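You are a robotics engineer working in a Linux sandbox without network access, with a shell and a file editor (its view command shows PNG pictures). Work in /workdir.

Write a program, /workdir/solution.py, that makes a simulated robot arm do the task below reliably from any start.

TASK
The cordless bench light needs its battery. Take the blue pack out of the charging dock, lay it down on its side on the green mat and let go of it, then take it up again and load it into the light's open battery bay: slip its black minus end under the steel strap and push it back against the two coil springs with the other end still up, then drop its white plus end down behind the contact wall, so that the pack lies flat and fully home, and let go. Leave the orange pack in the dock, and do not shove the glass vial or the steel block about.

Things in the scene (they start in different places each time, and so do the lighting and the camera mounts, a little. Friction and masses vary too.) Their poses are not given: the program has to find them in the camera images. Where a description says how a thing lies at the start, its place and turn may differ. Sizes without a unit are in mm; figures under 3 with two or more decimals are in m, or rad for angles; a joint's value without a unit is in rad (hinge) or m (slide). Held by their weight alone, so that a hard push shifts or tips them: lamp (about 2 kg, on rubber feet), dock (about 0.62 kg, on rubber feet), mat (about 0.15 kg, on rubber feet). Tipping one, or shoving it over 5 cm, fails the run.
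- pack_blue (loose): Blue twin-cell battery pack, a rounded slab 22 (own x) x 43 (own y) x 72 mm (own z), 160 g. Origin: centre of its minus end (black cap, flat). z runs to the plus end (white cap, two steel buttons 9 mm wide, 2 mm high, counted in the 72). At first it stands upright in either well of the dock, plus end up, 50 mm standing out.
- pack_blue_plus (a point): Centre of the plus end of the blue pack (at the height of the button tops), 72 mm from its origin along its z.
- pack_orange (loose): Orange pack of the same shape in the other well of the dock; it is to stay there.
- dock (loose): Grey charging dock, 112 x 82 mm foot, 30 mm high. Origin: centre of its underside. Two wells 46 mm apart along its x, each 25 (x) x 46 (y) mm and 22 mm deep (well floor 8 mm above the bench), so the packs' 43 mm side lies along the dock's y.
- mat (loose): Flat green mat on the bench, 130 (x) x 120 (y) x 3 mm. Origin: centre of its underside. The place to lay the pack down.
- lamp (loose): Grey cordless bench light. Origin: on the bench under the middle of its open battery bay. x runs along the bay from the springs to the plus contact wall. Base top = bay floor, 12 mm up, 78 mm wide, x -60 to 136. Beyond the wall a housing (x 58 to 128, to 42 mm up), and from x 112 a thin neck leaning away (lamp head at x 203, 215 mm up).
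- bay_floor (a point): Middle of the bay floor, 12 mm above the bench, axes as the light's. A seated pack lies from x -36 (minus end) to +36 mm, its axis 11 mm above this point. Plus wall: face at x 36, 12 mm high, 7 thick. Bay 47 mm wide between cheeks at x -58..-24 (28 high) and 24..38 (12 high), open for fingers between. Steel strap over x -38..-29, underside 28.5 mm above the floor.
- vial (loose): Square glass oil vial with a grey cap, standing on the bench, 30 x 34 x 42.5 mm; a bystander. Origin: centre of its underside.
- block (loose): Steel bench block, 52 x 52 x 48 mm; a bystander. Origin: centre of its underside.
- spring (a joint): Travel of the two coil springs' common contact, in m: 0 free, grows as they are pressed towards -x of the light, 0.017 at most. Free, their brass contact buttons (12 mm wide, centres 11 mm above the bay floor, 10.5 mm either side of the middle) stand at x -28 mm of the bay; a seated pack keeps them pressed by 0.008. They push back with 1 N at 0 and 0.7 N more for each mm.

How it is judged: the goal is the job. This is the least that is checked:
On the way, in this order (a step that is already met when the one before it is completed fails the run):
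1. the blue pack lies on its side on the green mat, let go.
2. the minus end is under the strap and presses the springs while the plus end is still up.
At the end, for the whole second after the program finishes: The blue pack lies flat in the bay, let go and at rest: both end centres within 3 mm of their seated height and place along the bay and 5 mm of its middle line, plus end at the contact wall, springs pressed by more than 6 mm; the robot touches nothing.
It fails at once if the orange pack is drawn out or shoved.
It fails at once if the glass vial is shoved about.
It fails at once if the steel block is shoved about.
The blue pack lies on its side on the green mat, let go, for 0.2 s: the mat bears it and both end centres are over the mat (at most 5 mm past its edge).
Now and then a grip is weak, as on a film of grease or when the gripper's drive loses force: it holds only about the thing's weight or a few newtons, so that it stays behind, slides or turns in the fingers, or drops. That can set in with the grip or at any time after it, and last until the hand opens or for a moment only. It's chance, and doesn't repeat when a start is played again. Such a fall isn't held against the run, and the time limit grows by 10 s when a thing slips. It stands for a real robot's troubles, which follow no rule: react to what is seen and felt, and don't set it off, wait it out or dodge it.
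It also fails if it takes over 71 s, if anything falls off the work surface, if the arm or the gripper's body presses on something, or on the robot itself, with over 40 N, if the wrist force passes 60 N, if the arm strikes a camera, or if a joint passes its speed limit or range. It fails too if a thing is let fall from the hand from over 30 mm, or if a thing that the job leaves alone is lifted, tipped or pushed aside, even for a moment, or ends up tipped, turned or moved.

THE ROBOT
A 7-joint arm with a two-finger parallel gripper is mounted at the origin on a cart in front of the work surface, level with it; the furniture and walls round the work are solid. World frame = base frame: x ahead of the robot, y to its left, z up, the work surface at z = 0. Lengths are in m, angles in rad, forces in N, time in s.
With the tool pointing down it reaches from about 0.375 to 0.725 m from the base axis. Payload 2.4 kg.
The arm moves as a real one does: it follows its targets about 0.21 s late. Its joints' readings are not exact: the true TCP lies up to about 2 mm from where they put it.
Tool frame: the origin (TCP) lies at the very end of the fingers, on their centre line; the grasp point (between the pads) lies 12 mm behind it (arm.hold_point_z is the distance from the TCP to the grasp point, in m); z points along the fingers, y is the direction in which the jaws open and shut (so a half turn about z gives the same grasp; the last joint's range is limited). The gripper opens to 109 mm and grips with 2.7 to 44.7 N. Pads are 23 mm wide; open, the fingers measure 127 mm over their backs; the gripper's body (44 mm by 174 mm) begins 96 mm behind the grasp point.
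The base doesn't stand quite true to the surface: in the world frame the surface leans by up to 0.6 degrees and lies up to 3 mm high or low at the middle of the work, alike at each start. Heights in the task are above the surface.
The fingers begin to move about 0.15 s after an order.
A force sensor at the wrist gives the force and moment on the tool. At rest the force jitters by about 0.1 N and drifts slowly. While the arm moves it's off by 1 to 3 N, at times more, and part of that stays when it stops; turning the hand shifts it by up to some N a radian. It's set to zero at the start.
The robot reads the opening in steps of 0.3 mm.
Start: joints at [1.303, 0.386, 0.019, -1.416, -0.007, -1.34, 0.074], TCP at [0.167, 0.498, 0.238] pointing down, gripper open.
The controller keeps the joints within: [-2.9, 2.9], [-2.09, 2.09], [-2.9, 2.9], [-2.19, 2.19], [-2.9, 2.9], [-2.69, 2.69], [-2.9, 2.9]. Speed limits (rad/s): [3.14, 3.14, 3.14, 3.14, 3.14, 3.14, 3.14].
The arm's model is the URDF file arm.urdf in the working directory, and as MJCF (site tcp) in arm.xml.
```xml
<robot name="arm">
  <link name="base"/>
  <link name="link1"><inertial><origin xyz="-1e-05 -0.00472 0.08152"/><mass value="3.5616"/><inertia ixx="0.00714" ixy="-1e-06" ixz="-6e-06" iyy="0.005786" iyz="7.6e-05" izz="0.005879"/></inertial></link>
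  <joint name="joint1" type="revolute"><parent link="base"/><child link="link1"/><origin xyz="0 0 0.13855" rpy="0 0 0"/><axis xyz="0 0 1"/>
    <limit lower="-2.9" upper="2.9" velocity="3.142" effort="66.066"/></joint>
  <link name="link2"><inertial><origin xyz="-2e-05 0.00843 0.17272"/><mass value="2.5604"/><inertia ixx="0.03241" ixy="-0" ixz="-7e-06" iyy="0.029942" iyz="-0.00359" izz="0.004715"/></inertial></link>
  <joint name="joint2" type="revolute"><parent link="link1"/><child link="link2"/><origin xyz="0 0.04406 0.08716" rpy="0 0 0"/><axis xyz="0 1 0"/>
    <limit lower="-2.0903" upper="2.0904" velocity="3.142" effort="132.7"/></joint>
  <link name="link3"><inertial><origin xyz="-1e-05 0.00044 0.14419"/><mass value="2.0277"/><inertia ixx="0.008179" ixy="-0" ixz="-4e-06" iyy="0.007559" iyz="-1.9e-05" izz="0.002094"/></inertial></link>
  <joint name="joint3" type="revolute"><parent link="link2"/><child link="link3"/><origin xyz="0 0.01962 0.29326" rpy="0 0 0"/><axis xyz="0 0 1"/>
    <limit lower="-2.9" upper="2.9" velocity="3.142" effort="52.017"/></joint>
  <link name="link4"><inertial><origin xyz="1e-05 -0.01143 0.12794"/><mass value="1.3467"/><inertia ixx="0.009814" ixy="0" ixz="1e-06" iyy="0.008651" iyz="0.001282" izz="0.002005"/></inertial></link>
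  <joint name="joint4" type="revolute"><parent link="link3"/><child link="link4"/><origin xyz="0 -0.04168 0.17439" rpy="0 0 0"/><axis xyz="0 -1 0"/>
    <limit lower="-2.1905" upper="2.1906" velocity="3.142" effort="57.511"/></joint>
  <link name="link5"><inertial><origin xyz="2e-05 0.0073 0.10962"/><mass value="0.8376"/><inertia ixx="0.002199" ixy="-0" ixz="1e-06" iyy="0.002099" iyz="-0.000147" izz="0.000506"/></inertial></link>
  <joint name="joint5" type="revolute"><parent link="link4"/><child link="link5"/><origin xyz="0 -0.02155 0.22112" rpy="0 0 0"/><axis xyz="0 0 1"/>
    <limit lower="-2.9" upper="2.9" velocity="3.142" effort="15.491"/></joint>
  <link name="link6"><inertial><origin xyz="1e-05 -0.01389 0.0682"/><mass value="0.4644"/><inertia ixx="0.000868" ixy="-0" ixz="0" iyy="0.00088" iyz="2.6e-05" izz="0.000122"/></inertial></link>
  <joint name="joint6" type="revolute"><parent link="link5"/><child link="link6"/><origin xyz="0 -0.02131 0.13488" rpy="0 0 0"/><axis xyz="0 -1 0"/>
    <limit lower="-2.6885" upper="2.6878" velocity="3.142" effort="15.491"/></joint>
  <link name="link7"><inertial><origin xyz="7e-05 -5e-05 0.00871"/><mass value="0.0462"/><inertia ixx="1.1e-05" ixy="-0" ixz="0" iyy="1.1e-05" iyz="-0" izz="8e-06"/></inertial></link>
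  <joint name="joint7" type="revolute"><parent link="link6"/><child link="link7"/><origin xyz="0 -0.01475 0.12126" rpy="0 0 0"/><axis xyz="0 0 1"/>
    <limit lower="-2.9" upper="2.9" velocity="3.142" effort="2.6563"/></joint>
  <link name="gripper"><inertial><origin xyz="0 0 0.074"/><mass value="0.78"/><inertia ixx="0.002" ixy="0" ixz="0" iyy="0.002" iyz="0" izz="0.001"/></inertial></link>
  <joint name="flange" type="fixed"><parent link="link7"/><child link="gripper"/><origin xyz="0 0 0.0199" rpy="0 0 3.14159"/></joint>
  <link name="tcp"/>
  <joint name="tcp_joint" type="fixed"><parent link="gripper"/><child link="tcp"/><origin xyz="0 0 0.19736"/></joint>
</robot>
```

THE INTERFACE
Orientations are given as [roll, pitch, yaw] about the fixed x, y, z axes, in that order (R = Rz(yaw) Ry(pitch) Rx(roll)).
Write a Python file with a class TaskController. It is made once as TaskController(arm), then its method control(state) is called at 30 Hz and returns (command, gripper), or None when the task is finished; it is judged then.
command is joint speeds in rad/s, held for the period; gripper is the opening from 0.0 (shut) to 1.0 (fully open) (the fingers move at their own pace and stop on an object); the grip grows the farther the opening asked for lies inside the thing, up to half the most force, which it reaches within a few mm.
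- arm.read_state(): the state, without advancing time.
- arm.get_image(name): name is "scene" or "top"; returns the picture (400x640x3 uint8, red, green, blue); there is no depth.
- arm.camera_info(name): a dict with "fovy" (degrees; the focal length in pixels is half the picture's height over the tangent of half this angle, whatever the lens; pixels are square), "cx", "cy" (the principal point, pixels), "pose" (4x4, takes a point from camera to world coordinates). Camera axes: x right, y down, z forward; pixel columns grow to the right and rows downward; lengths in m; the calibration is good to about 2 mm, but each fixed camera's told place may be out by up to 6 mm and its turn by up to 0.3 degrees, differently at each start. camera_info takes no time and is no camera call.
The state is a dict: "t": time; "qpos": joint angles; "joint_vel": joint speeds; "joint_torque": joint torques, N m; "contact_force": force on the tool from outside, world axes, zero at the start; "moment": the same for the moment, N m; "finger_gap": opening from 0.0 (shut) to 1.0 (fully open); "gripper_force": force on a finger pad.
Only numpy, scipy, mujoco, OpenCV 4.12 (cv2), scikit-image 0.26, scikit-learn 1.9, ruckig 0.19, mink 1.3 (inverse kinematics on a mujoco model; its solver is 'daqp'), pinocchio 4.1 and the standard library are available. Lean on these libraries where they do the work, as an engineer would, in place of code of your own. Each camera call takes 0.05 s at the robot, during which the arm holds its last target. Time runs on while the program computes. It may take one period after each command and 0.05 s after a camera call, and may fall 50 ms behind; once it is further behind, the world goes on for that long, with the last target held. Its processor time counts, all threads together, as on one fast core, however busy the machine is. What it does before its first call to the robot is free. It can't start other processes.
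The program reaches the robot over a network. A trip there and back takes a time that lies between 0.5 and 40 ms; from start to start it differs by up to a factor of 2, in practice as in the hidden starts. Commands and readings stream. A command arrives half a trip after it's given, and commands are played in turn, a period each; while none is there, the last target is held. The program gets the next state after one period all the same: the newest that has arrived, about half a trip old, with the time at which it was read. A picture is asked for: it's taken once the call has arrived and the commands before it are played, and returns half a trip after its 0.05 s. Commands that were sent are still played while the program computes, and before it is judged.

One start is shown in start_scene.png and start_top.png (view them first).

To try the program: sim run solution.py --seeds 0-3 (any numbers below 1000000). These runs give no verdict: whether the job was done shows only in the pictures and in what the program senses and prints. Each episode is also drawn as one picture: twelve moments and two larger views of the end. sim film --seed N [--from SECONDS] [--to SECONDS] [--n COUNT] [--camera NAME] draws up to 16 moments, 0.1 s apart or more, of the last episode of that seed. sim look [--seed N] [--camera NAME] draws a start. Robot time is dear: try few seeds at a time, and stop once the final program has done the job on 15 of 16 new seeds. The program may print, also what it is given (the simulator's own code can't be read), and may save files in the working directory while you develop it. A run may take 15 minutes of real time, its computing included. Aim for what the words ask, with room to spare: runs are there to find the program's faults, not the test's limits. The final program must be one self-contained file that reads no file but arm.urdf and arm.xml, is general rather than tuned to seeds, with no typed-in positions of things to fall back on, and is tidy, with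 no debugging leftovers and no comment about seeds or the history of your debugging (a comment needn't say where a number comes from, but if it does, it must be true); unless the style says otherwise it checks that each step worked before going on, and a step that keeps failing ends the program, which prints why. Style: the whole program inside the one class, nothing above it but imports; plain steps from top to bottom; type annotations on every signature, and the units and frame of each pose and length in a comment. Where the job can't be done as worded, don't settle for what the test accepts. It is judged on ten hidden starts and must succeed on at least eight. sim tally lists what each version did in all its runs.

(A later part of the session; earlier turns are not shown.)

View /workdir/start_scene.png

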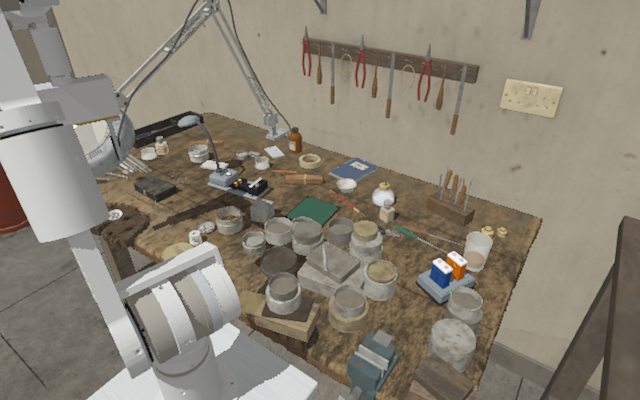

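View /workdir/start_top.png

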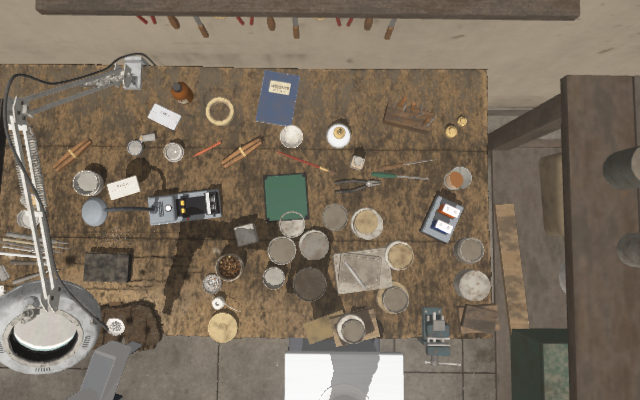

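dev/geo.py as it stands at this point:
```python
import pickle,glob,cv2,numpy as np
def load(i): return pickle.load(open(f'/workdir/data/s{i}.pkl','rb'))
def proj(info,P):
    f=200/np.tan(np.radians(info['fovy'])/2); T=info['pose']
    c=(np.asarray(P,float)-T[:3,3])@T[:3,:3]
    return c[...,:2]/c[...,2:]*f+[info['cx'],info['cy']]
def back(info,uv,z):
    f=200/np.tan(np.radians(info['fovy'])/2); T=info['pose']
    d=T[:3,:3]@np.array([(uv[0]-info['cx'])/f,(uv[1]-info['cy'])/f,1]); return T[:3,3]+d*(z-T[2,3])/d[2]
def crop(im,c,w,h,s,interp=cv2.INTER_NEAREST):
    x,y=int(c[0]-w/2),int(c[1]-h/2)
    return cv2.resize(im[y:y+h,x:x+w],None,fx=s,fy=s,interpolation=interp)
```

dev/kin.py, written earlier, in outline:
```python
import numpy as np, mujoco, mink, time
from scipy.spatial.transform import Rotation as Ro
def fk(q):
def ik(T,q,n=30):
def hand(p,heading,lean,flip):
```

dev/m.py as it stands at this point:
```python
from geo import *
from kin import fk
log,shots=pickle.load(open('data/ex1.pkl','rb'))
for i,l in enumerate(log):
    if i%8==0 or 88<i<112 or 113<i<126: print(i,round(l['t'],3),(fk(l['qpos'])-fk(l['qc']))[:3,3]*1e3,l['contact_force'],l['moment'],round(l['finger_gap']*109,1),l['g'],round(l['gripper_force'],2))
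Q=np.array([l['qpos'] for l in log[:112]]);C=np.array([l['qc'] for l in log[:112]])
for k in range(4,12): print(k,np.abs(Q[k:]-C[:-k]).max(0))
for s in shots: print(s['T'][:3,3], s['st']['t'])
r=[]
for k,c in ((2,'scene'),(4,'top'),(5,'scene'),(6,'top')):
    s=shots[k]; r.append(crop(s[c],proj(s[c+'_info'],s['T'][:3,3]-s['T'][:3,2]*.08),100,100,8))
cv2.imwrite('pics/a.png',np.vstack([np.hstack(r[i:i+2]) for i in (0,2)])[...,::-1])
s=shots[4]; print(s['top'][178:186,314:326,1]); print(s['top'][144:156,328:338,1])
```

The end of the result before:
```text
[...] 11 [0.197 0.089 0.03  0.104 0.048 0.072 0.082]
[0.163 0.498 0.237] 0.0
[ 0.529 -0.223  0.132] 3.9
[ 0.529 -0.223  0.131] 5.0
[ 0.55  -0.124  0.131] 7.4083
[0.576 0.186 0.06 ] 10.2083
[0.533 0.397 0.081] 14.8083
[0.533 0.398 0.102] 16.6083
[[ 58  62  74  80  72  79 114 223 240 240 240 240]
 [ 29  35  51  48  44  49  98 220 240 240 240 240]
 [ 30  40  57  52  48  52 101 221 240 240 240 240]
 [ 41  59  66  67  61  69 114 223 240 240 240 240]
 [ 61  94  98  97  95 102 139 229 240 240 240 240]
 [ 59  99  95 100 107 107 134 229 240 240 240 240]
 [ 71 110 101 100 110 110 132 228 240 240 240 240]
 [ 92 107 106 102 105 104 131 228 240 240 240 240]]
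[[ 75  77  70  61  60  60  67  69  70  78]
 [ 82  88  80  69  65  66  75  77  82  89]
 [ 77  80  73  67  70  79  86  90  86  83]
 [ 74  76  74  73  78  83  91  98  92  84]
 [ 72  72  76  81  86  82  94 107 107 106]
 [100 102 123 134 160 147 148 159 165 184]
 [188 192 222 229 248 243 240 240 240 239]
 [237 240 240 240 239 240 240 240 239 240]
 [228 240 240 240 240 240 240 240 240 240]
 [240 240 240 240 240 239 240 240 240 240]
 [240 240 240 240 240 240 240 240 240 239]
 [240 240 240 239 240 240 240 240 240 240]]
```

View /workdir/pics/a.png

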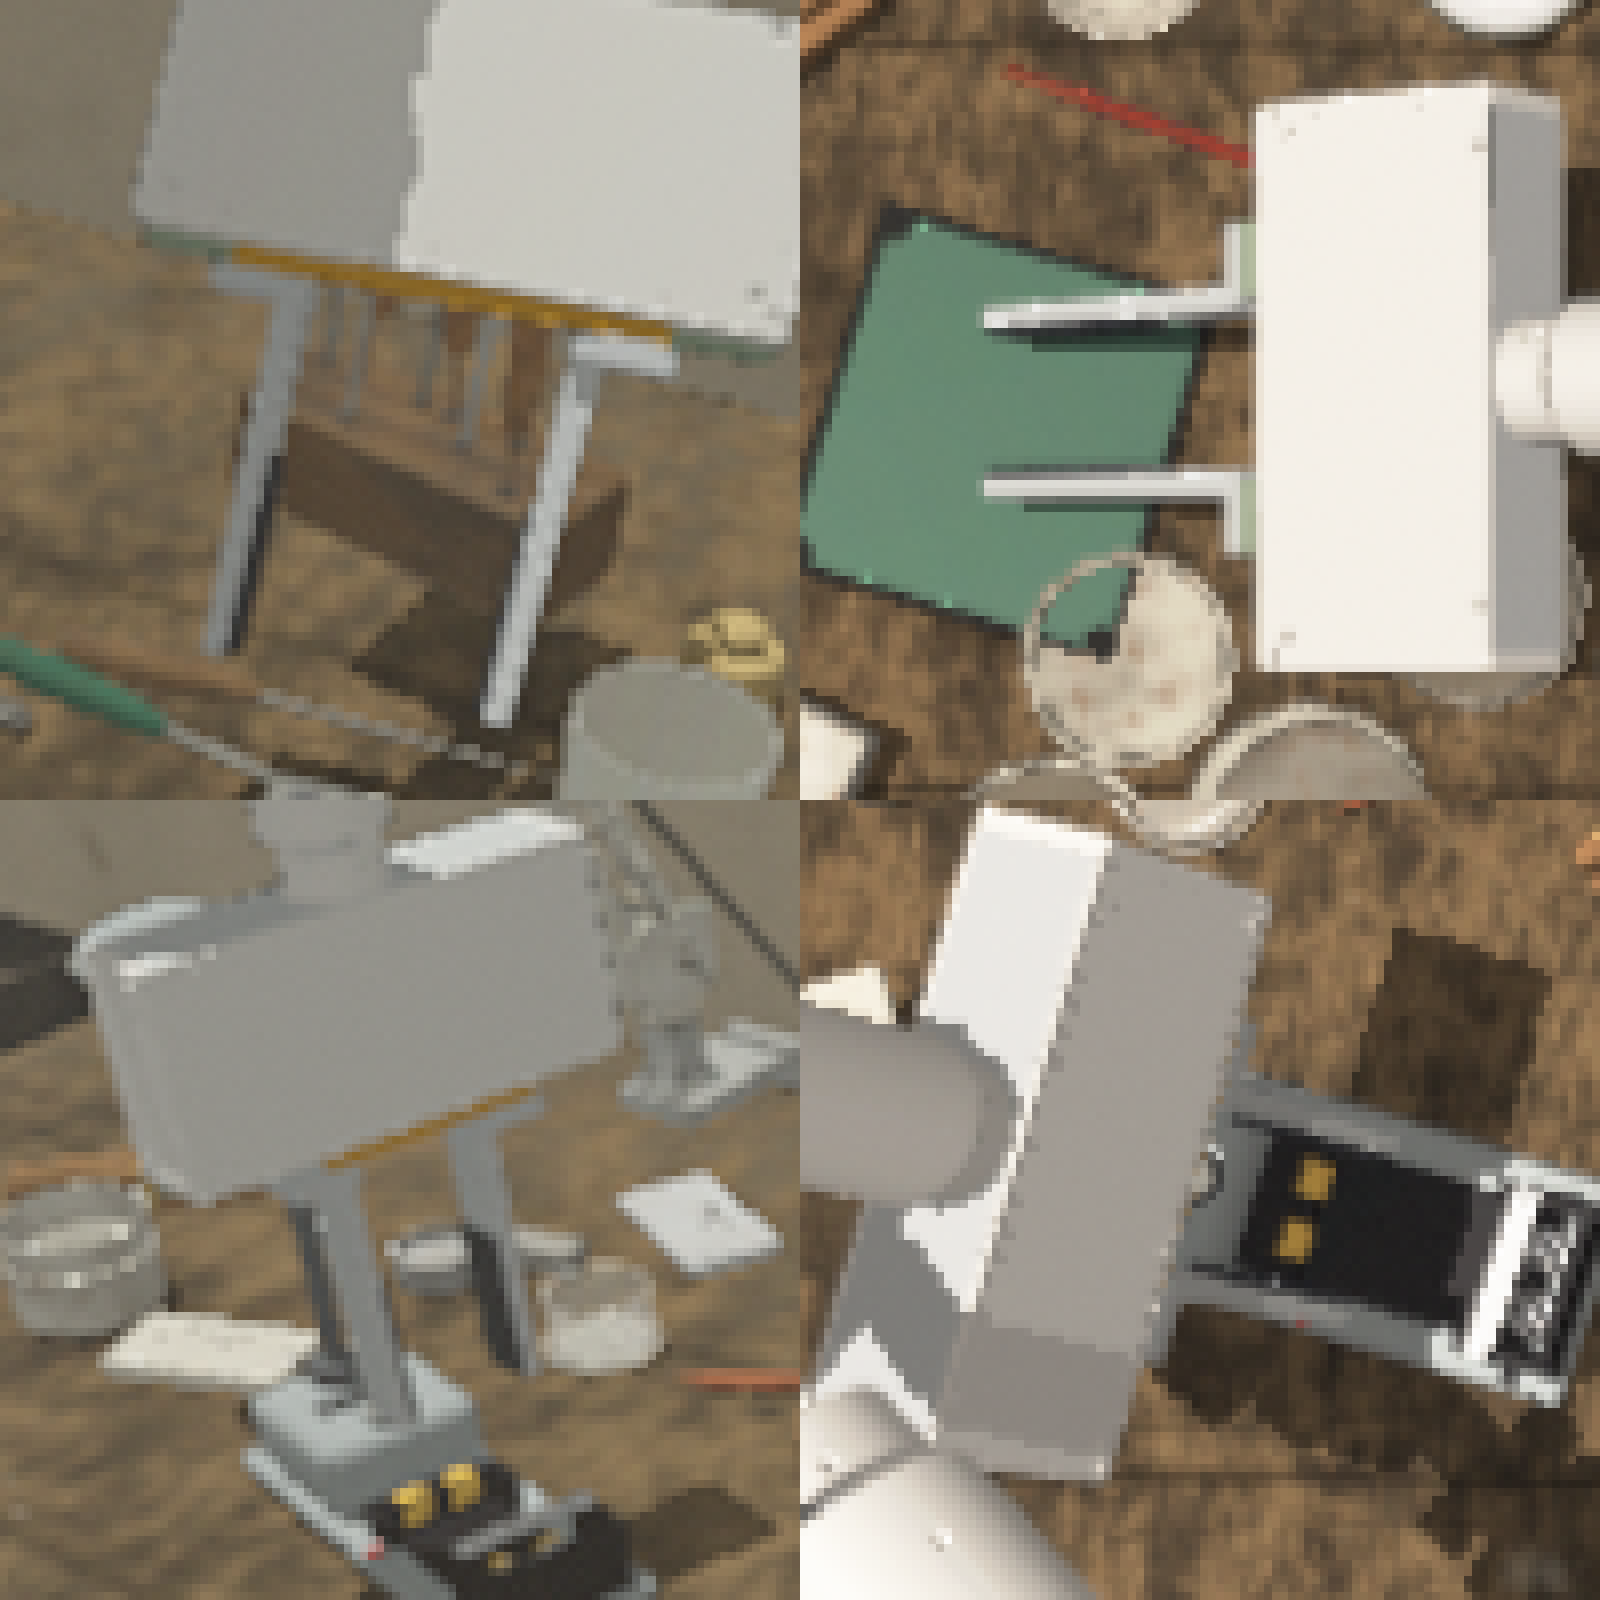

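```bash
cd /workdir; cat > dev/m.py <<'E'
from geo import *
from kin import fk
np.set_printoptions(precision=2)
log,shots=pickle.load(open('data/ex1.pkl','rb'))
print(log[0]['qpos'].round(5).tolist())
for i in list(range(0,5))+[114,144,212,292,428,470]:
    l=log[i]; print(i,(l['qpos']-l['qc'])*1e3, l['joint_torque'])
E
python dev/m.py
```

```text
[1.3053, 0.38573, 0.02188, -1.41927, -0.00471, -1.33815, 0.07595]
0 [-2.   -0.43  3.07 -0.46 -1.19  0.02  1.02] [ -0.06 -24.08  -1.08   8.49  -0.37  -0.01   0.01]
1 [-3.38 -0.57  5.92 -0.44 -2.39 -0.03  1.82] [ -0.06 -24.08  -1.08   8.49  -0.37  -0.01   0.01]
2 [-3.92 -0.18  8.82  0.4  -3.67 -0.27  2.33] [  0.44 -23.93  -1.41   8.54  -0.34  -0.01  -0.  ]
3 [-3.33  0.95 11.78  2.39 -5.14 -0.72  2.53] [  1.13 -23.68  -1.84   8.86  -0.33  -0.07  -0.03]
4 [-1.31  2.91 14.41  5.74 -7.   -1.45  2.  ] [  1.02 -23.62  -1.9    9.15  -0.29  -0.15  -0.04]
114 [-3.02 -0.21 -2.68  2.93 -2.62 -1.48 -1.68] [  1.17 -26.55  -3.36   9.38  -1.11  -1.28  -0.04]
144 [-2.59 -0.06 -1.85  3.   -3.36 -1.8  -1.37] [  1.37 -26.54  -3.35   9.39  -1.1   -1.31   0.02]
212 [-2.59 -0.02 -2.81  3.03 -2.74 -1.7  -1.51] [ -1.31 -22.33  -0.05   6.22   0.07   0.89  -0.04]
292 [-2.56 -0.24 -4.23  2.77 -3.06 -1.14 -1.54] [  1.33 -22.35  -0.36   7.36   1.34  -1.28  -0.03]
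428 [-2.67 -0.12 -2.61  2.88 -2.76 -1.32 -1.69] [  1.29 -24.45  -2.64  10.01  -0.16  -0.34  -0.04]
470 [-2.57 -1.11 -2.62  1.14 -1.99  0.38 -1.27] [  1.29 -27.5   -3.38   9.98  -1.07  -0.79  -0.02]
```

```bash
cd /workdir; cat > dev/edge.py <<'E'
from geo import *
from scipy.spatial.transform import Rotation as Ro
from scipy.optimize import least_squares
np.set_printoptions(precision=2,suppress=True,linewidth=160)
def se3(v):
    T=np.eye(4); T[:3,:3]=Ro.from_rotvec(v[3:]).as_matrix(); T[:3,3]=v[:3]; return T
def app(T,P): return P@T[:3,:3].T+T[:3,3]
# box: x0 x1 y0 y1 z0 z1 r (mm)
def outline(boxes,eye,counts=None):
    P=[];D=[];I=[]
    for k,b in enumerate(boxes):
        lim=np.array(b[:6],float).reshape(3,2)/1e3
        for a in range(3):
            i,j=(a+1)%3,(a+2)%3
            r=b[6+a]/1e3
            for si in (0,1):
                for sj in (0,1):
                    I.append((k,a,si,sj))
                    c=np.zeros(3); c[i]=lim[i,si]-(2*si-1)*r; c[j]=lim[j,sj]-(2*sj-1)*r
                    v=eye-c; n=np.zeros(3); n[i]=(2*si-1)*abs(v[j]); n[j]=(2*sj-1)*abs(v[i]); n/=np.linalg.norm(n)
                    ok=(v[i]*(2*si-1)>0)!=(v[j]*(2*sj-1)>0)
                    c=c+r*n
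                    L=lim[a,1]-lim[a,0]
                    m=counts[len(I)-1] if counts is not None else (max(0,int((L-.004)/.003)) if ok else 0)
                    I[-1]=m
                    p=np.tile(c,(m,1)); p[:,a]=lim[a].mean()+(np.arange(m)-(m-1)/2)*.003
                    P.append(p); D.append(np.tile(np.eye(3)[a],(m,1)))
    return np.vstack(P),np.vstack(D),I
def visible(P,eye,boxes):
    B=np.array([b[:6] for b in boxes],float).reshape(-1,3,2)/1e3
    sh=np.array([max(b[6:])*.3+.3 for b in boxes])[:,None]/1e3
    d=eye-P; d/=np.linalg.norm(d,axis=1,keepdims=True)
    t0=(B[None,:,:,0]+sh-P[:,None])/d[:,None]; t1=(B[None,:,:,1]-sh-P[:,None])/d[:,None]
    tn=np.minimum(t0,t1).max(2); tf=np.maximum(t0,t1).min(2)
    solid=((B[:,:,1]-B[:,:,0])>2*sh).all(1)
    return ~((tf>np.maximum(tn,0))&solid).any(1)
def measure(im,uv,n,reach):
    s=np.arange(-reach-1.5,reach+1.51,.25)
    xy=(uv[:,None]+s[None,:,None]*n[:,None]).astype(np.float32)
    pr=cv2.remap(im.astype(np.float32),xy[...,0],xy[...,1],cv2.INTER_CUBIC)
    g=np.linalg.norm(pr[:,4:]-pr[:,:-4],axis=2); s=s[2:-2]
    pk=(g[:,1:-1]>=g[:,:-2])&(g[:,1:-1]>g[:,2:])
    k=np.argmax(pk*g[:,1:-1]*np.exp(-.5*(s[1:-1]/reach)**2),1)+1; r=np.arange(len(uv))
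    a,b,c=g[r,k-1],g[r,k],g[r,k+1]
    off=s[k]+.25*np.clip(.5*(a-c)/(a-2*b+c-1e-6),-1,1)
    return off,np.where(pk.any(1),b,0)
def show(im,uvs,c,w,h,S=8):
    x,y=int(c[0]-w/2),int(c[1]-h/2)
    o=cv2.resize(np.pad(im,((100,100),(100,100),(0,0)))[y+100:y+100+h,x+100:x+100+w],None,fx=S,fy=S,interpolation=cv2.INTER_CUBIC)
    for uv in uvs: cv2.circle(o,(int((uv[0]-x+.5)*S),int((uv[1]-y+.5)*S)),1,(255,0,255),-1)
    return o
def handm(gap,p):
    bx,by,b0,b1,br,fw,ft,fb=p; g=gap/2
    return [(-bx,bx,-by,by,-b1,-b0,br,br,br)]+[(-fw,fw,*sorted((s*(g+fb),s*(g+ft))),-96,0,0,0,0) for s in(1,-1)]
E
cat > dev/m.py <<'E'
from edge import *
log,shots=pickle.load(open('data/ex1.pkl','rb'))
views=[(s,c) for s in shots[1:] for c in('top','scene')]
def unpack(x):
    return {'top':se3(x[:6]),'scene':se3(x[6:12])},x[12:20],{'top':x[20],'scene':x[21]}
def pr(info,D,k,P):
    i=dict(info,pose=info['pose']@D); uv=proj(i,P); c=np.array([i['cx'],i['cy']]); f=200/np.tan(np.radians(i['fovy'])/2)
    return c+(uv-c)*(1+k*(((uv-c)/f)**2).sum(1,keepdims=True))
x0=np.r_[np.zeros(12),22,87,107.5,180,1,11.5,9,0,0,0]; x=x0.copy()
sig=np.r_[([.004]*3+[.003]*3)*2,1,1,2,10,2,2,2,2,.05,.05]
for reach in (5,4,3,2,1.5,1.5):
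    M=[]; D,p,k=unpack(x)
    for s,c in views:
        T=s['T']; info=s[c+'_info']; eye=app(np.linalg.inv(T),info['pose'][:3,3]); B=handm(s['st']['finger_gap']*109,p)
        P,Dr,cnt=outline(B,eye); v=visible(P,eye,B+[(-20,20,-20,20,-340,-180,0,0,0)])
        uv=pr(info,D[c],k[c],app(T,P)); t=pr(info,D[c],k[c],app(T,P+Dr*1e-3))-uv; n=t[:,::-1]*[1,-1]; n/=np.linalg.norm(n,axis=1,keepdims=True)
        off,g=measure(s[c],uv,n,reach); M.append((eye,cnt,uv+off[:,None]*n,n,v*np.clip((g-15)/40,0,1),uv[v]))
    def res(x,split=False):
        D,p,k=unpack(x); R=[]
        for (s,c),(eye,cnt,m,n,w,_) in zip(views,M):
            P,_,_=outline(handm(s['st']['finger_gap']*109,p),eye,cnt)
            R.append(((pr(s[c+'_info'],D[c],k[c],app(s['T'],P))-m)*n).sum(1)*w)
        if split: return R
        return np.r_[np.concatenate(R),(x-x0)/sig*.5]
    x=least_squares(res,x,loss='cauchy',f_scale=reach/4,x_scale=sig,max_nfev=8).x
    print(x[:12]*1e3,x[12:20],x[20:]*100)
for (s,c),r,m in zip(views,res(x,True),M):
    w=m[4]>.5; n=m[3][w]; r=r[w]
    print(c,w.sum(),np.median(abs(r)).round(2),least_squares(lambda d:r+n@d,[0,0],loss='cauchy',f_scale=.3).x)
o=[show(s[c],m[5],m[5].mean(0),100,100,5) for (s,c),m in zip(views,M)]
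cv2.imwrite('pics/a.png',np.vstack([np.hstack(o[i:i+4]) for i in (0,4,8)])[...,::-1])
E
python dev/m.py
```

View /workdir/pics/a.png

```text
[-8.37  1.54  8.82 -2.04  7.78 -2.2  -5.87  2.8   0.17  1.38  4.13 -3.14] [ 23.1   86.8  115.99 185.6    0.08  12.55   8.35   3.35] [-3.26  2.05]
[-8.29  2.45  7.7  -1.73  7.61 -1.81 -6.85  3.39  0.72  1.76  4.8  -3.16] [ 22.39  86.56 116.33 196.49  -1.44  12.29   9.22   3.33] [-3.74  1.77]
[-7.45  2.62  6.78 -1.6   6.96 -1.64 -8.67  1.91  0.54  0.26  6.69 -4.37] [ 22.4   86.84 115.69 197.92  -0.05  12.34   9.92   3.26] [-3.16  1.26]
[ -5.94   2.93   6.29  -1.36   5.78  -1.64 -12.     0.26  -2.9   -1.67   9.31  -2.29] [ 22.14  86.63 116.26 197.57  -1.17  12.47  10.13   3.16] [-2.95  2.97]
[ -4.48   3.39   6.52  -0.94   4.62  -1.7  -12.19   0.63  -2.38  -1.24   9.45  -2.22] [ 22.18  86.7  116.33 197.51  -1.06  12.49  10.11   3.06] [-3.22  2.45]
[ -4.33   3.35   6.35  -0.97   4.5   -1.65 -12.38   0.07  -2.53  -1.83   9.62  -2.15] [ 22.18  86.7  116.26 197.6   -0.95  12.39  10.12   3.03] [-3.09  2.55]
top 180 0.17 [-0.06  0.11]
scene 280 0.26 [-0.04  0.06]
top 176 0.19 [0.01 0.08]
scene 286 0.22 [-0.03 -0.03]
top 198 0.17 [0.13 0.03]
scene 188 0.21 [ 0.05 -0.04]
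top 272 0.24 [-0.08  0.01]
scene 216 0.15 [-0.1   0.17]
top 177 0.2 [0.06 0.  ]
scene 242 0.2 [-0.03 -0.16]
top 237 0.19 [-0.06 -0.04]
scene 253 0.19 [0.02 0.02]
```

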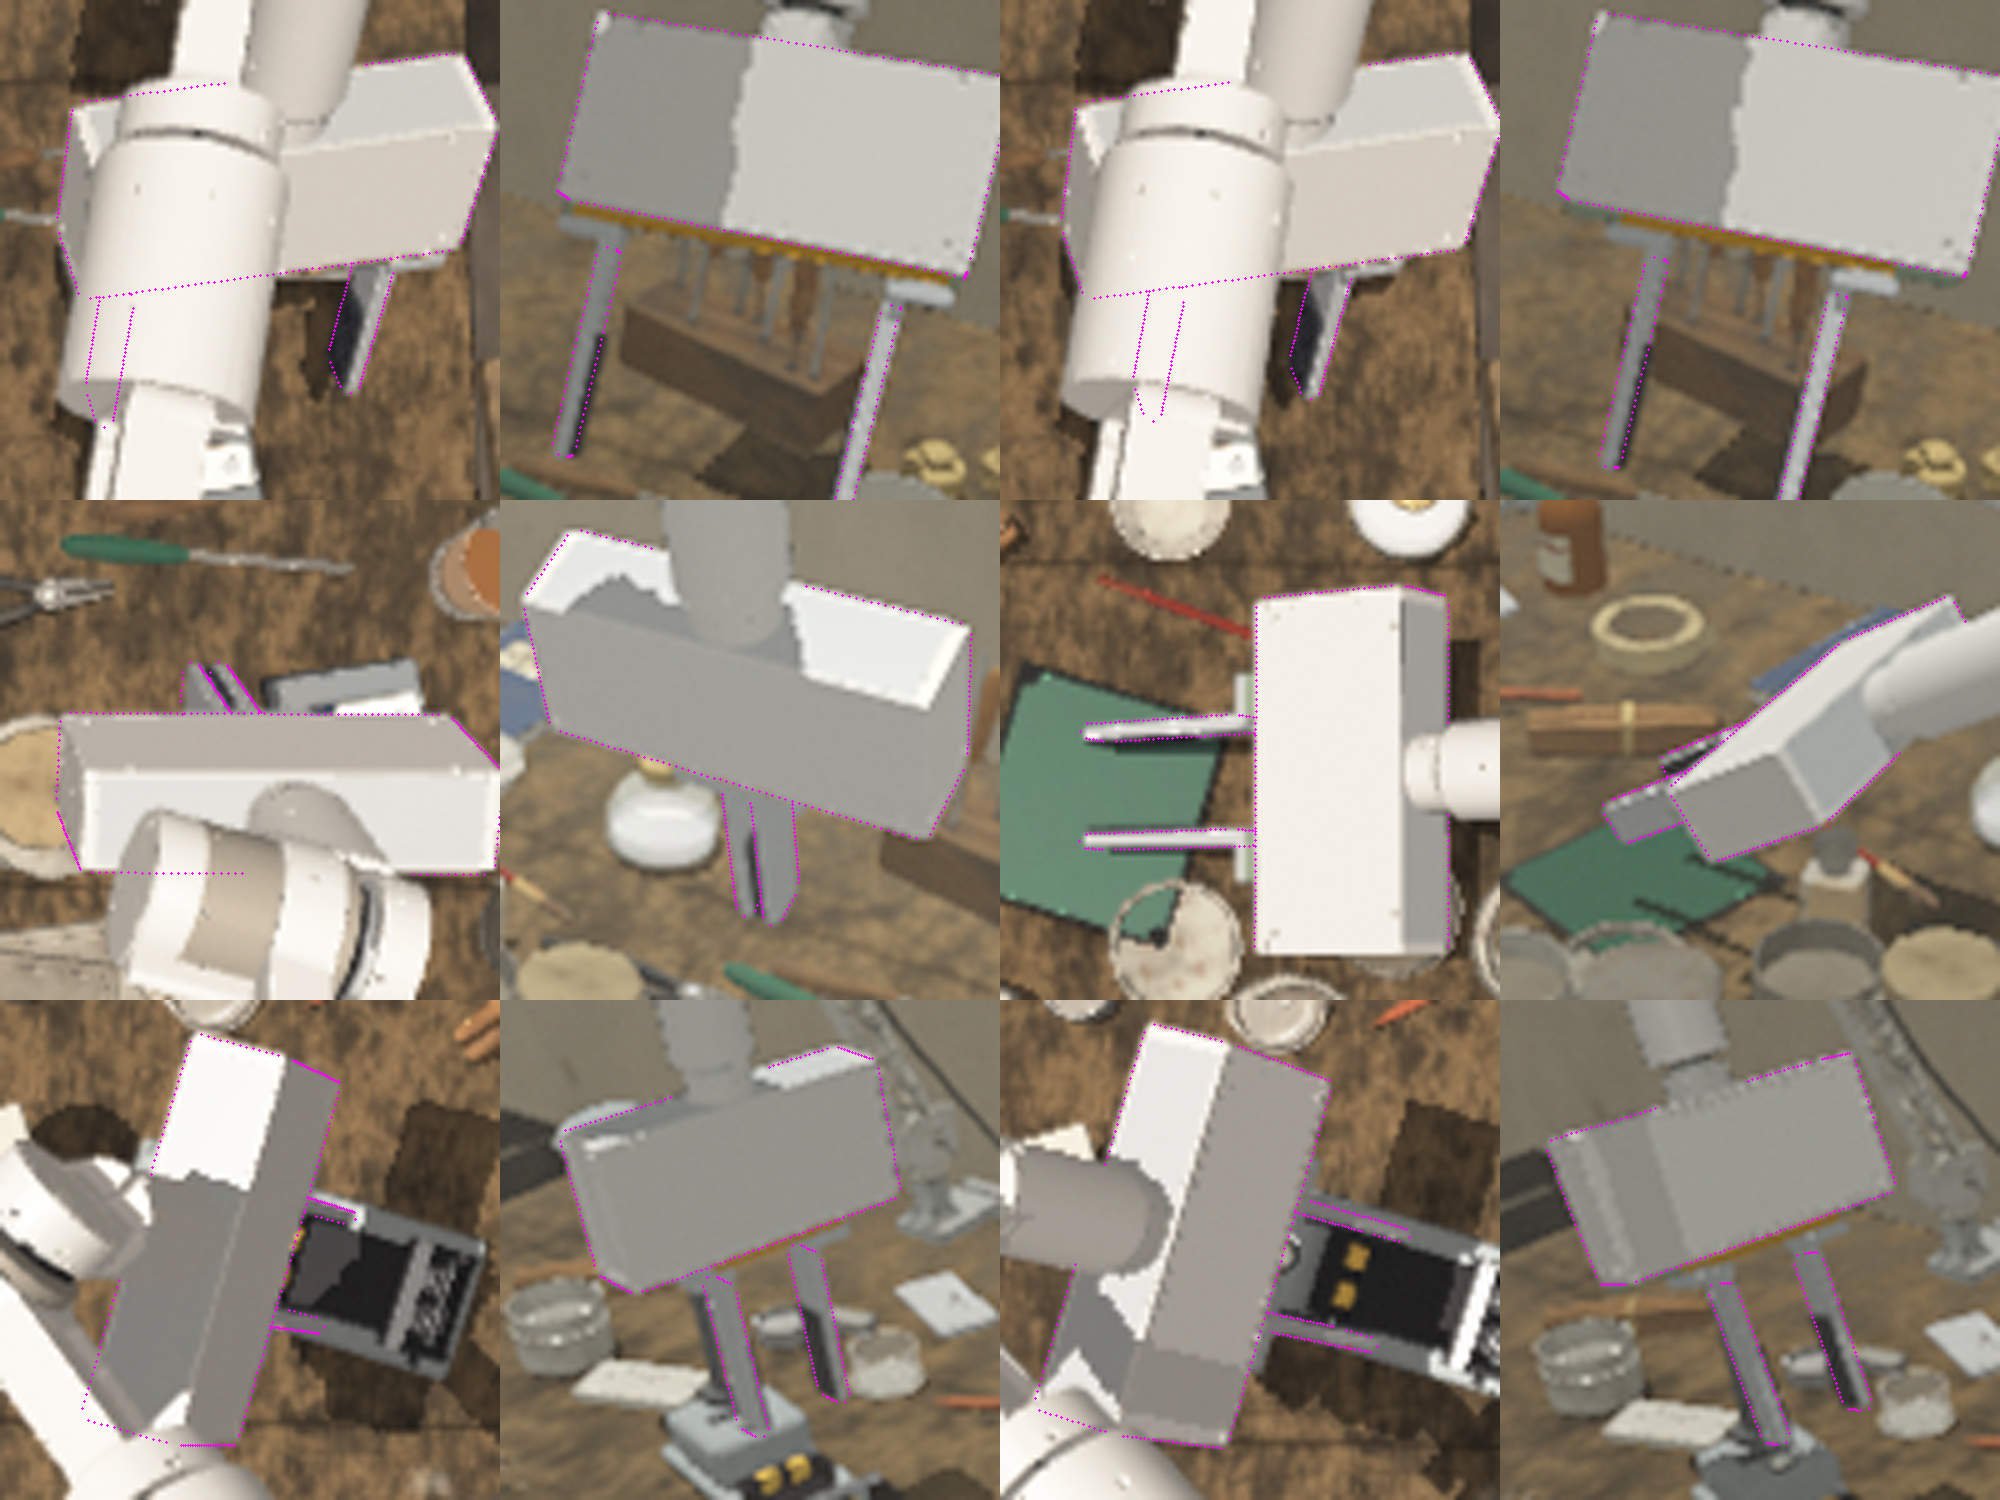

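```bash
cd /workdir; cat > dev/m.py <<'E'
from edge import *
# plumb-line test
for c in ('top','scene'):
  out=[]
  for i in range(8):
    d=load(i); im=d[c][0]; info=d[c+'_info']; f=200/np.tan(np.radians(info['fovy'])/2); cc=np.array([info['cx'],info['cy']])
    g=cv2.cvtColor(im,cv2.COLOR_RGB2GRAY)
    L=cv2.HoughLinesP(cv2.Canny(g,25,60),1,np.pi/720,70,minLineLength=170,maxLineGap=10)[:,0].astype(float)
    for l in L:
        a,b=l[:2],l[2:]; N=int(np.linalg.norm(b-a)); t=(b-a)/np.linalg.norm(b-a); n=np.array([-t[1],t[0]])
        uv=np.linspace(a,b,N); off,w=measure(im,uv,np.tile(n,(N,1)),2); m=(uv+off[:,None]*n-cc)/f
        def r(x):
            u=m*(1-x[0]*(m**2).sum(1,keepdims=True)); return ((u@n)-x[1]-x[2]*(u@t))*f/np.mean(1-x[0]*(m**2).sum(1))
        s=least_squares(r,[0,np.median(m@n),0],loss='cauchy',f_scale=.3)
        rr=np.median(abs(s.fun)); sd=np.sqrt(np.linalg.pinv(s.jac.T@s.jac)[0,0])*.3
        if rr<.25 and sd<.012: out.append((s.x[0],sd)); print(c,i,l,round(s.x[0],4),round(sd,4),round(rr,2))
  print(c,np.median(np.array(out)[:,0]))
E
python dev/m.py
```

```text
top 0 [337.   6. 578.   7.] 0.0026 0.0071 0.08
top 0 [229.  61. 500.  64.] 0.0758 0.0111 0.21
top 0 [586. 124. 597. 399.] -0.0038 0.0039 0.13
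top 0 [331.   0. 609.   2.] -0.0 0.0043 0.01
top 0 [145.   5. 347.   5.] 0.0107 0.0118 0.08
top 1 [572.  51. 589. 392.] -0.0025 0.0023 0.1
top 1 [566. 105. 580. 399.] 0.0007 0.0034 0.1
top 2 [564.  68. 579. 308.] 0.0505 0.0064 0.17
top 2 [570.  55. 590. 349.] -0.0005 0.0036 0.14
top 3 [206.   5. 425.   2.] -0.0139 0.0107 0.12
top 3 [571. 107. 580. 311.] -0.0033 0.0086 0.1
top 3 [577.  56. 589. 313.] 0.0019 0.0047 0.11
top 4 [291.  14. 561.   7.] -0.0021 0.0063 0.1
top 4 [ 55.  13. 426.   5.] -0.0043 0.003 0.12
top 4 [565. 113. 579. 319.] -0.0023 0.0086 0.11
top 4 [573. 111. 595. 399.] -0.0042 0.0037 0.14
top 5 [158.   8. 370.   5.] -0.0192 0.011 0.11
top 5 [569.  63. 590. 398.] -0.0028 0.0025 0.11
top 5 [563.  94. 576. 316.] 0.0043 0.0084 0.11
top 6 [237.   0. 538.   5.] 0.0182 0.005 0.16
top 7 [560. 107. 569. 307.] -0.0013 0.0095 0.11
top 7 [567.  53. 583. 399.] -0.0028 0.0024 0.12
top -0.0017177369790278077
scene 0 [609. 399. 623. 192.] 0.008 0.0045 0.1
scene 0 [291.  22. 473.  46.] -0.0183 0.0113 0.13
scene 1 [294.  27. 478.  57.] -0.0139 0.0119 0.14
scene 1 [615. 399. 626. 208.] 0.0019 0.0049 0.06
scene 2 [590. 398. 613. 202.] 0.008 0.0055 0.09
scene 3 [607. 399. 629. 218.] 0.0004 0.0057 0.07
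scene 3 [306.  28. 486.  63.] -0.0195 0.0118 0.11
scene 4 [601. 399. 618. 203.] 0.0025 0.0047 0.07
scene 4 [291.  20. 474.  52.] -0.0139 0.0117 0.12
scene 7 [604. 399. 611. 205.] 0.0071 0.0047 0.06
scene 0.0011525093332568157
```

```bash
cd /workdir; cat > dev/m.py <<'E'
from edge import *
log,shots=pickle.load(open('data/ex1.pkl','rb'))
views=[(s,c) for s in shots[1:] for c in('top','scene')]
def unpack(x): return {'top':se3(x[:6]),'scene':se3(x[6:12])},x[12:20]
def pr(info,D,P): return proj(dict(info,pose=info['pose']@D),P)
x0=np.r_[np.zeros(12),22,87,116,197.4,0,12.3,10,3]; x=x0.copy()
sig=np.r_[([.004]*3+[.003]*3)*2,1,1,2,2,.01,2,2,2]
for reach in (5,4,3,2,1.5,1.5):
    M=[]; D,p=unpack(x)
    for s,c in views:
        T=s['T']; info=s[c+'_info']; eye=app(np.linalg.inv(T),info['pose'][:3,3]); B=handm(s['st']['finger_gap']*109,p)
        P,Dr,cnt=outline(B,eye); v=visible(P,eye,B+[(-20,20,-20,20,-340,-180,0,0,0)])
        uv=pr(info,D[c],app(T,P)); t=pr(info,D[c],app(T,P+Dr*1e-3))-uv; n=t[:,::-1]*[1,-1]; n/=np.linalg.norm(n,axis=1,keepdims=True)
        off,g=measure(s[c],uv,n,reach); M.append((eye,cnt,uv+off[:,None]*n,n,v*np.clip((g-15)/40,0,1),uv[v]))
    def res(x,split=False):
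        D,p=unpack(x); R=[]
        for (s,c),(eye,cnt,m,n,w,_) in zip(views,M):
            P,_,_=outline(handm(s['st']['finger_gap']*109,p),eye,cnt)
            R.append(((pr(s[c+'_info'],D[c],app(s['T'],P))-m)*n).sum(1)*w)
        if split: return R
        return np.r_[np.concatenate(R),(x-x0)/sig*.5]
    x=least_squares(res,x,loss='cauchy',f_scale=reach/4,x_scale=sig,max_nfev=8).x
    print(x[:12]*1e3,x[12:20])
for (s,c),r,m in zip(views,res(x,True),M):
    w=m[4]>.5; n=m[3][w]; r=r[w]
    print(c,w.sum(),np.median(abs(r)).round(2),least_squares(lambda d:r+n@d,[0,0],loss='cauchy',f_scale=.3).x)
D,_=unpack(x); pickle.dump(D,open('data/D0.pkl','wb'))
# rectified views of the lamp
def rect(im,info,T,z,xs,ys):
    X,Y=np.meshgrid(xs,ys); uv=proj(info,app(T,np.stack([X,Y,0*X+z],-1).reshape(-1,3)/1e3)).reshape(*X.shape,2).astype(np.float32)
    return cv2.remap(im,uv[...,0],uv[...,1],cv2.INTER_CUBIC)
LAMP=[(-60,136,-39,39,0,12,2,2,2),(-38,-29,-28,28,40.5,42,0,0,0),(-24,24,-23.5,23.5,12,12,0,0,0),(36,43,5,17,24,24,0,0,0),(36,43,-17,-5,24,24,0,0,0),(58,128,-35,35,12,42,5,5,5),(-58,-24,-28,28,12,40,0,0,0)]
o=[];R=[]
for i in range(8):
    d=load(i); im=d['top'][0].astype(float); info=d['top_info']
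    y=(np.minimum(im[...,0],im[...,1]*1.3)-im[...,2]>110)&(im[...,1]>140); y[:185]=0;y[235:]=0;y[:,230:]=0;y[:,160:]&=True; y[:,:160]=0
    v,u=np.nonzero(y); c=back(info,(u.mean(),v.mean()),.024); best=[]
    for yaw in np.radians(np.arange(65,116,2)):
        T=se3(np.r_[0,0,0,0,0,yaw]); T[:2,3]=c[:2]-.039*T[:2,0]
        eye=app(np.linalg.inv(T),info['pose'][:3,3]); P,Dr,_=outline(LAMP[:5],eye)
        uv=proj(info,app(T,P)); t=proj(info,app(T,P+Dr*1e-3))-uv; n=t[:,::-1]*[1,-1]; n/=np.linalg.norm(n,axis=1,keepdims=True)
        best.append((np.minimum(measure(im,uv,n,1)[1],80).mean(),yaw,T))
    T=max(best,key=lambda b:b[0])[2]
    for reach in (2,1.5,1):
        eye=app(np.linalg.inv(T),info['pose'][:3,3]); P,Dr,_=outline(LAMP[:5],eye)
        uv=proj(info,app(T,P)); t=proj(info,app(T,P+Dr*1e-3))-uv; n=t[:,::-1]*[1,-1]; n/=np.linalg.norm(n,axis=1,keepdims=True)
        off,g=measure(im,uv,n,reach); m=uv+off[:,None]*n; w=np.clip((g-15)/40,0,1)
        f=lambda x:T@se3(np.r_[x[:2],0,0,0,x[2]])
        T=f(least_squares(lambda x:((proj(info,app(f(x),P))-m)*n).sum(1)*w,np.zeros(3),loss='cauchy',f_scale=.4).x)
    print(i,T[:2,3]*1e3,np.degrees(np.arctan2(T[1,0],T[0,0])))
    R.append([rect(d['top'][0],info,T,z,np.arange(-80,150,.2),np.arange(-50,50,.2)) for z in (12,24,42)])
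    if i<2: o.append(show(d['top'][0],proj(info,app(T,P)),proj(info,T[:3,3]+[0,.04,0]),100,60,7))
A=np.vstack(np.mean(R,0).astype(np.uint8))
for x in range(-80,150,10): 
    for k in range(3): cv2.line(A,((x+80)*5,k*500),((x+80)*5,k*500+(40 if x==0 else 15)),(255,0,255))
cv2.imwrite('pics/a.png',A[...,::-1])
E
python dev/m.py
```

View /workdir/pics/a.png

```text
[-12.93   5.25   3.8    0.99  11.24  -0.95  -4.92  -0.03   3.27  -1.51   3.23  -2.93] [ 22.58  86.58 116.01 197.9   -0.    12.44   8.8    3.66]
[-15.22   2.09   3.44  -2.02  13.23  -1.54  -6.41  -0.44   2.7   -2.02   4.42  -2.74] [ 22.53  86.72 116.08 197.98  -0.    12.2    9.53   3.3 ]
[-12.71   1.92   3.29  -2.19  11.26  -1.55  -7.15  -0.33   2.23  -1.93   5.06  -2.69] [ 22.44  86.77 116.12 198.02  -0.    12.51   9.91   3.22]
[-9.33  2.37  3.13 -1.82  8.55 -1.48 -8.43 -0.34  1.69 -1.98  6.14 -2.48] [ 22.37  86.79 116.13 197.99  -0.    12.71  10.1    3.15]
[-8.03  2.36  3.1  -1.82  7.52 -1.47 -9.04 -0.01  1.62 -1.63  6.71 -2.58] [ 22.36  86.79 116.11 197.96  -0.    12.68  10.08   3.08]
[-7.86  2.58  3.11 -1.64  7.37 -1.47 -9.15 -0.    1.63 -1.63  6.81 -2.56] [ 22.35  86.79 116.1  197.95  -0.    12.66  10.07   3.06]
top 174 0.22 [-0.1   0.18]
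scene 283 0.29 [-0.06  0.07]
top 174 0.19 [-0.03  0.16]
scene 288 0.27 [-0.06 -0.02]
top 202 0.19 [0.21 0.03]
scene 188 0.23 [ 0.05 -0.06]
top 309 0.22 [-0.06 -0.03]
scene 218 0.16 [-0.08  0.18]
top 179 0.21 [-0.01 -0.02]
scene 243 0.18 [-0.01 -0.13]
top 238 0.2 [-0.06 -0.01]
scene 257 0.19 [-0.01 -0.01]
0 [534.59 391.98] 72.98477537640034
1 [531.41 405.81] 105.47083596023676
2 [508.11 416.2 ] 75.75132077003182
3 [488.4  397.54] 92.59822760703197
4 [545.67 366.81] 75.31553259387766
5 [479.76 410.47] 79.02775331101455
6 [497.39 412.88] 85.57004988499716
7 [495.06 422.92] 80.43053882477675
```

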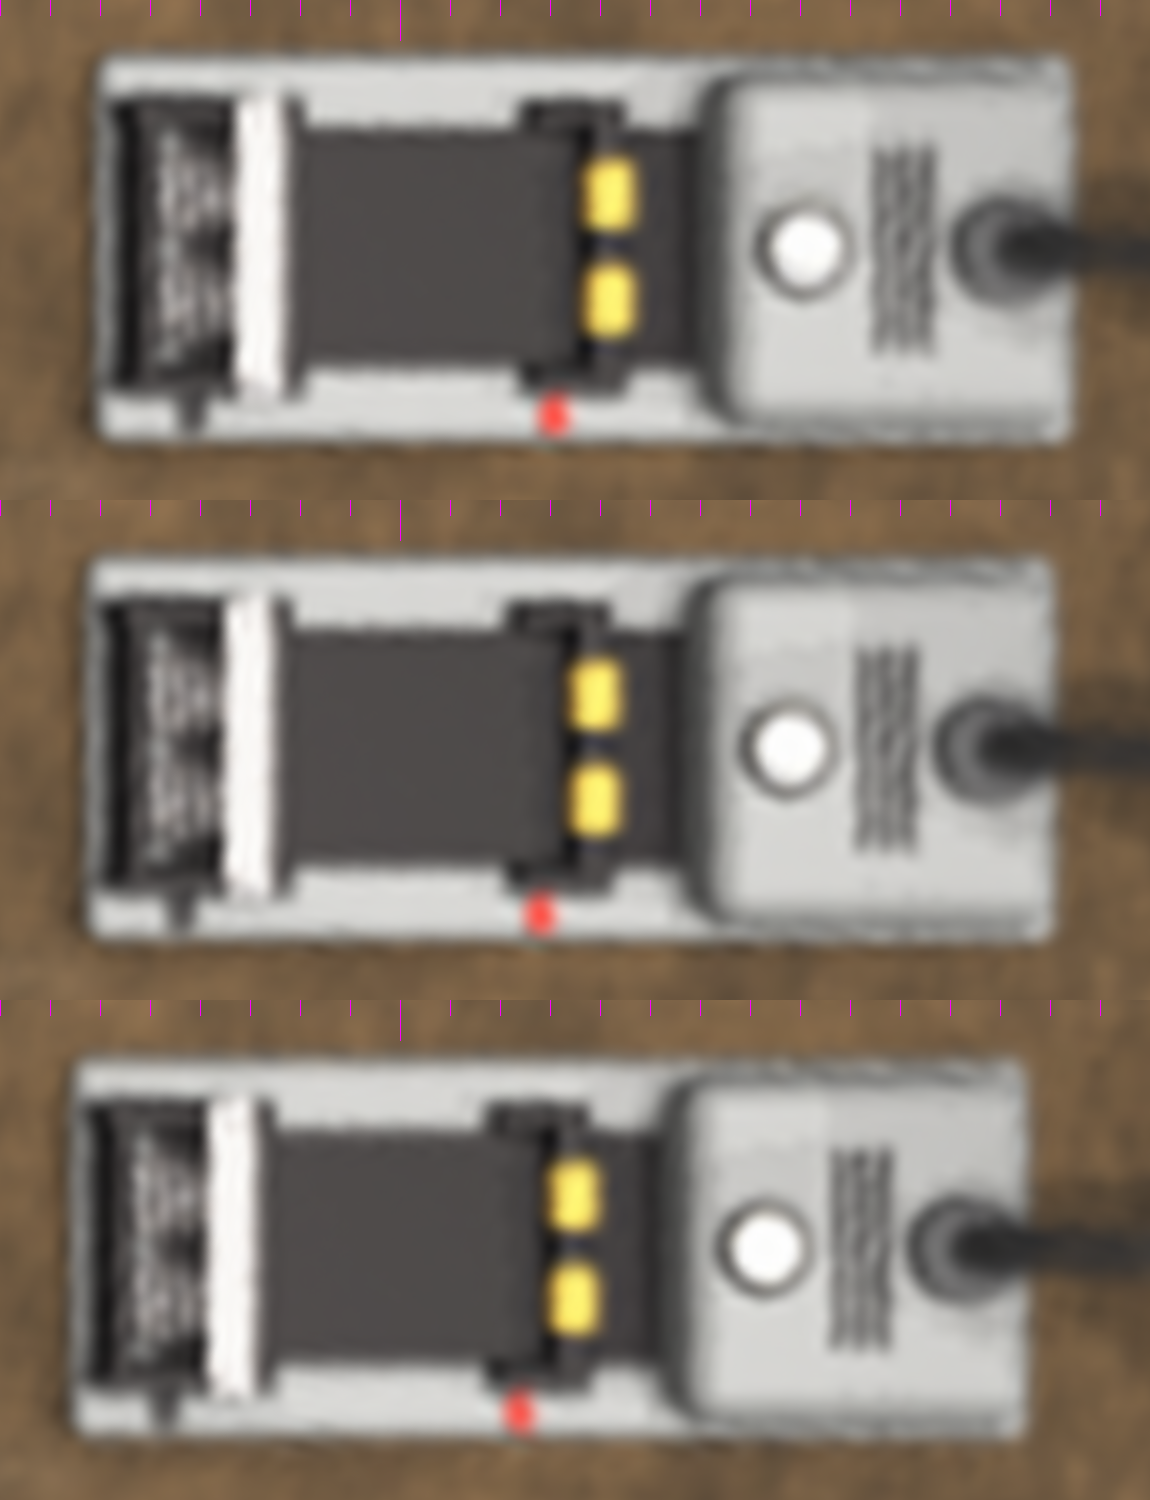

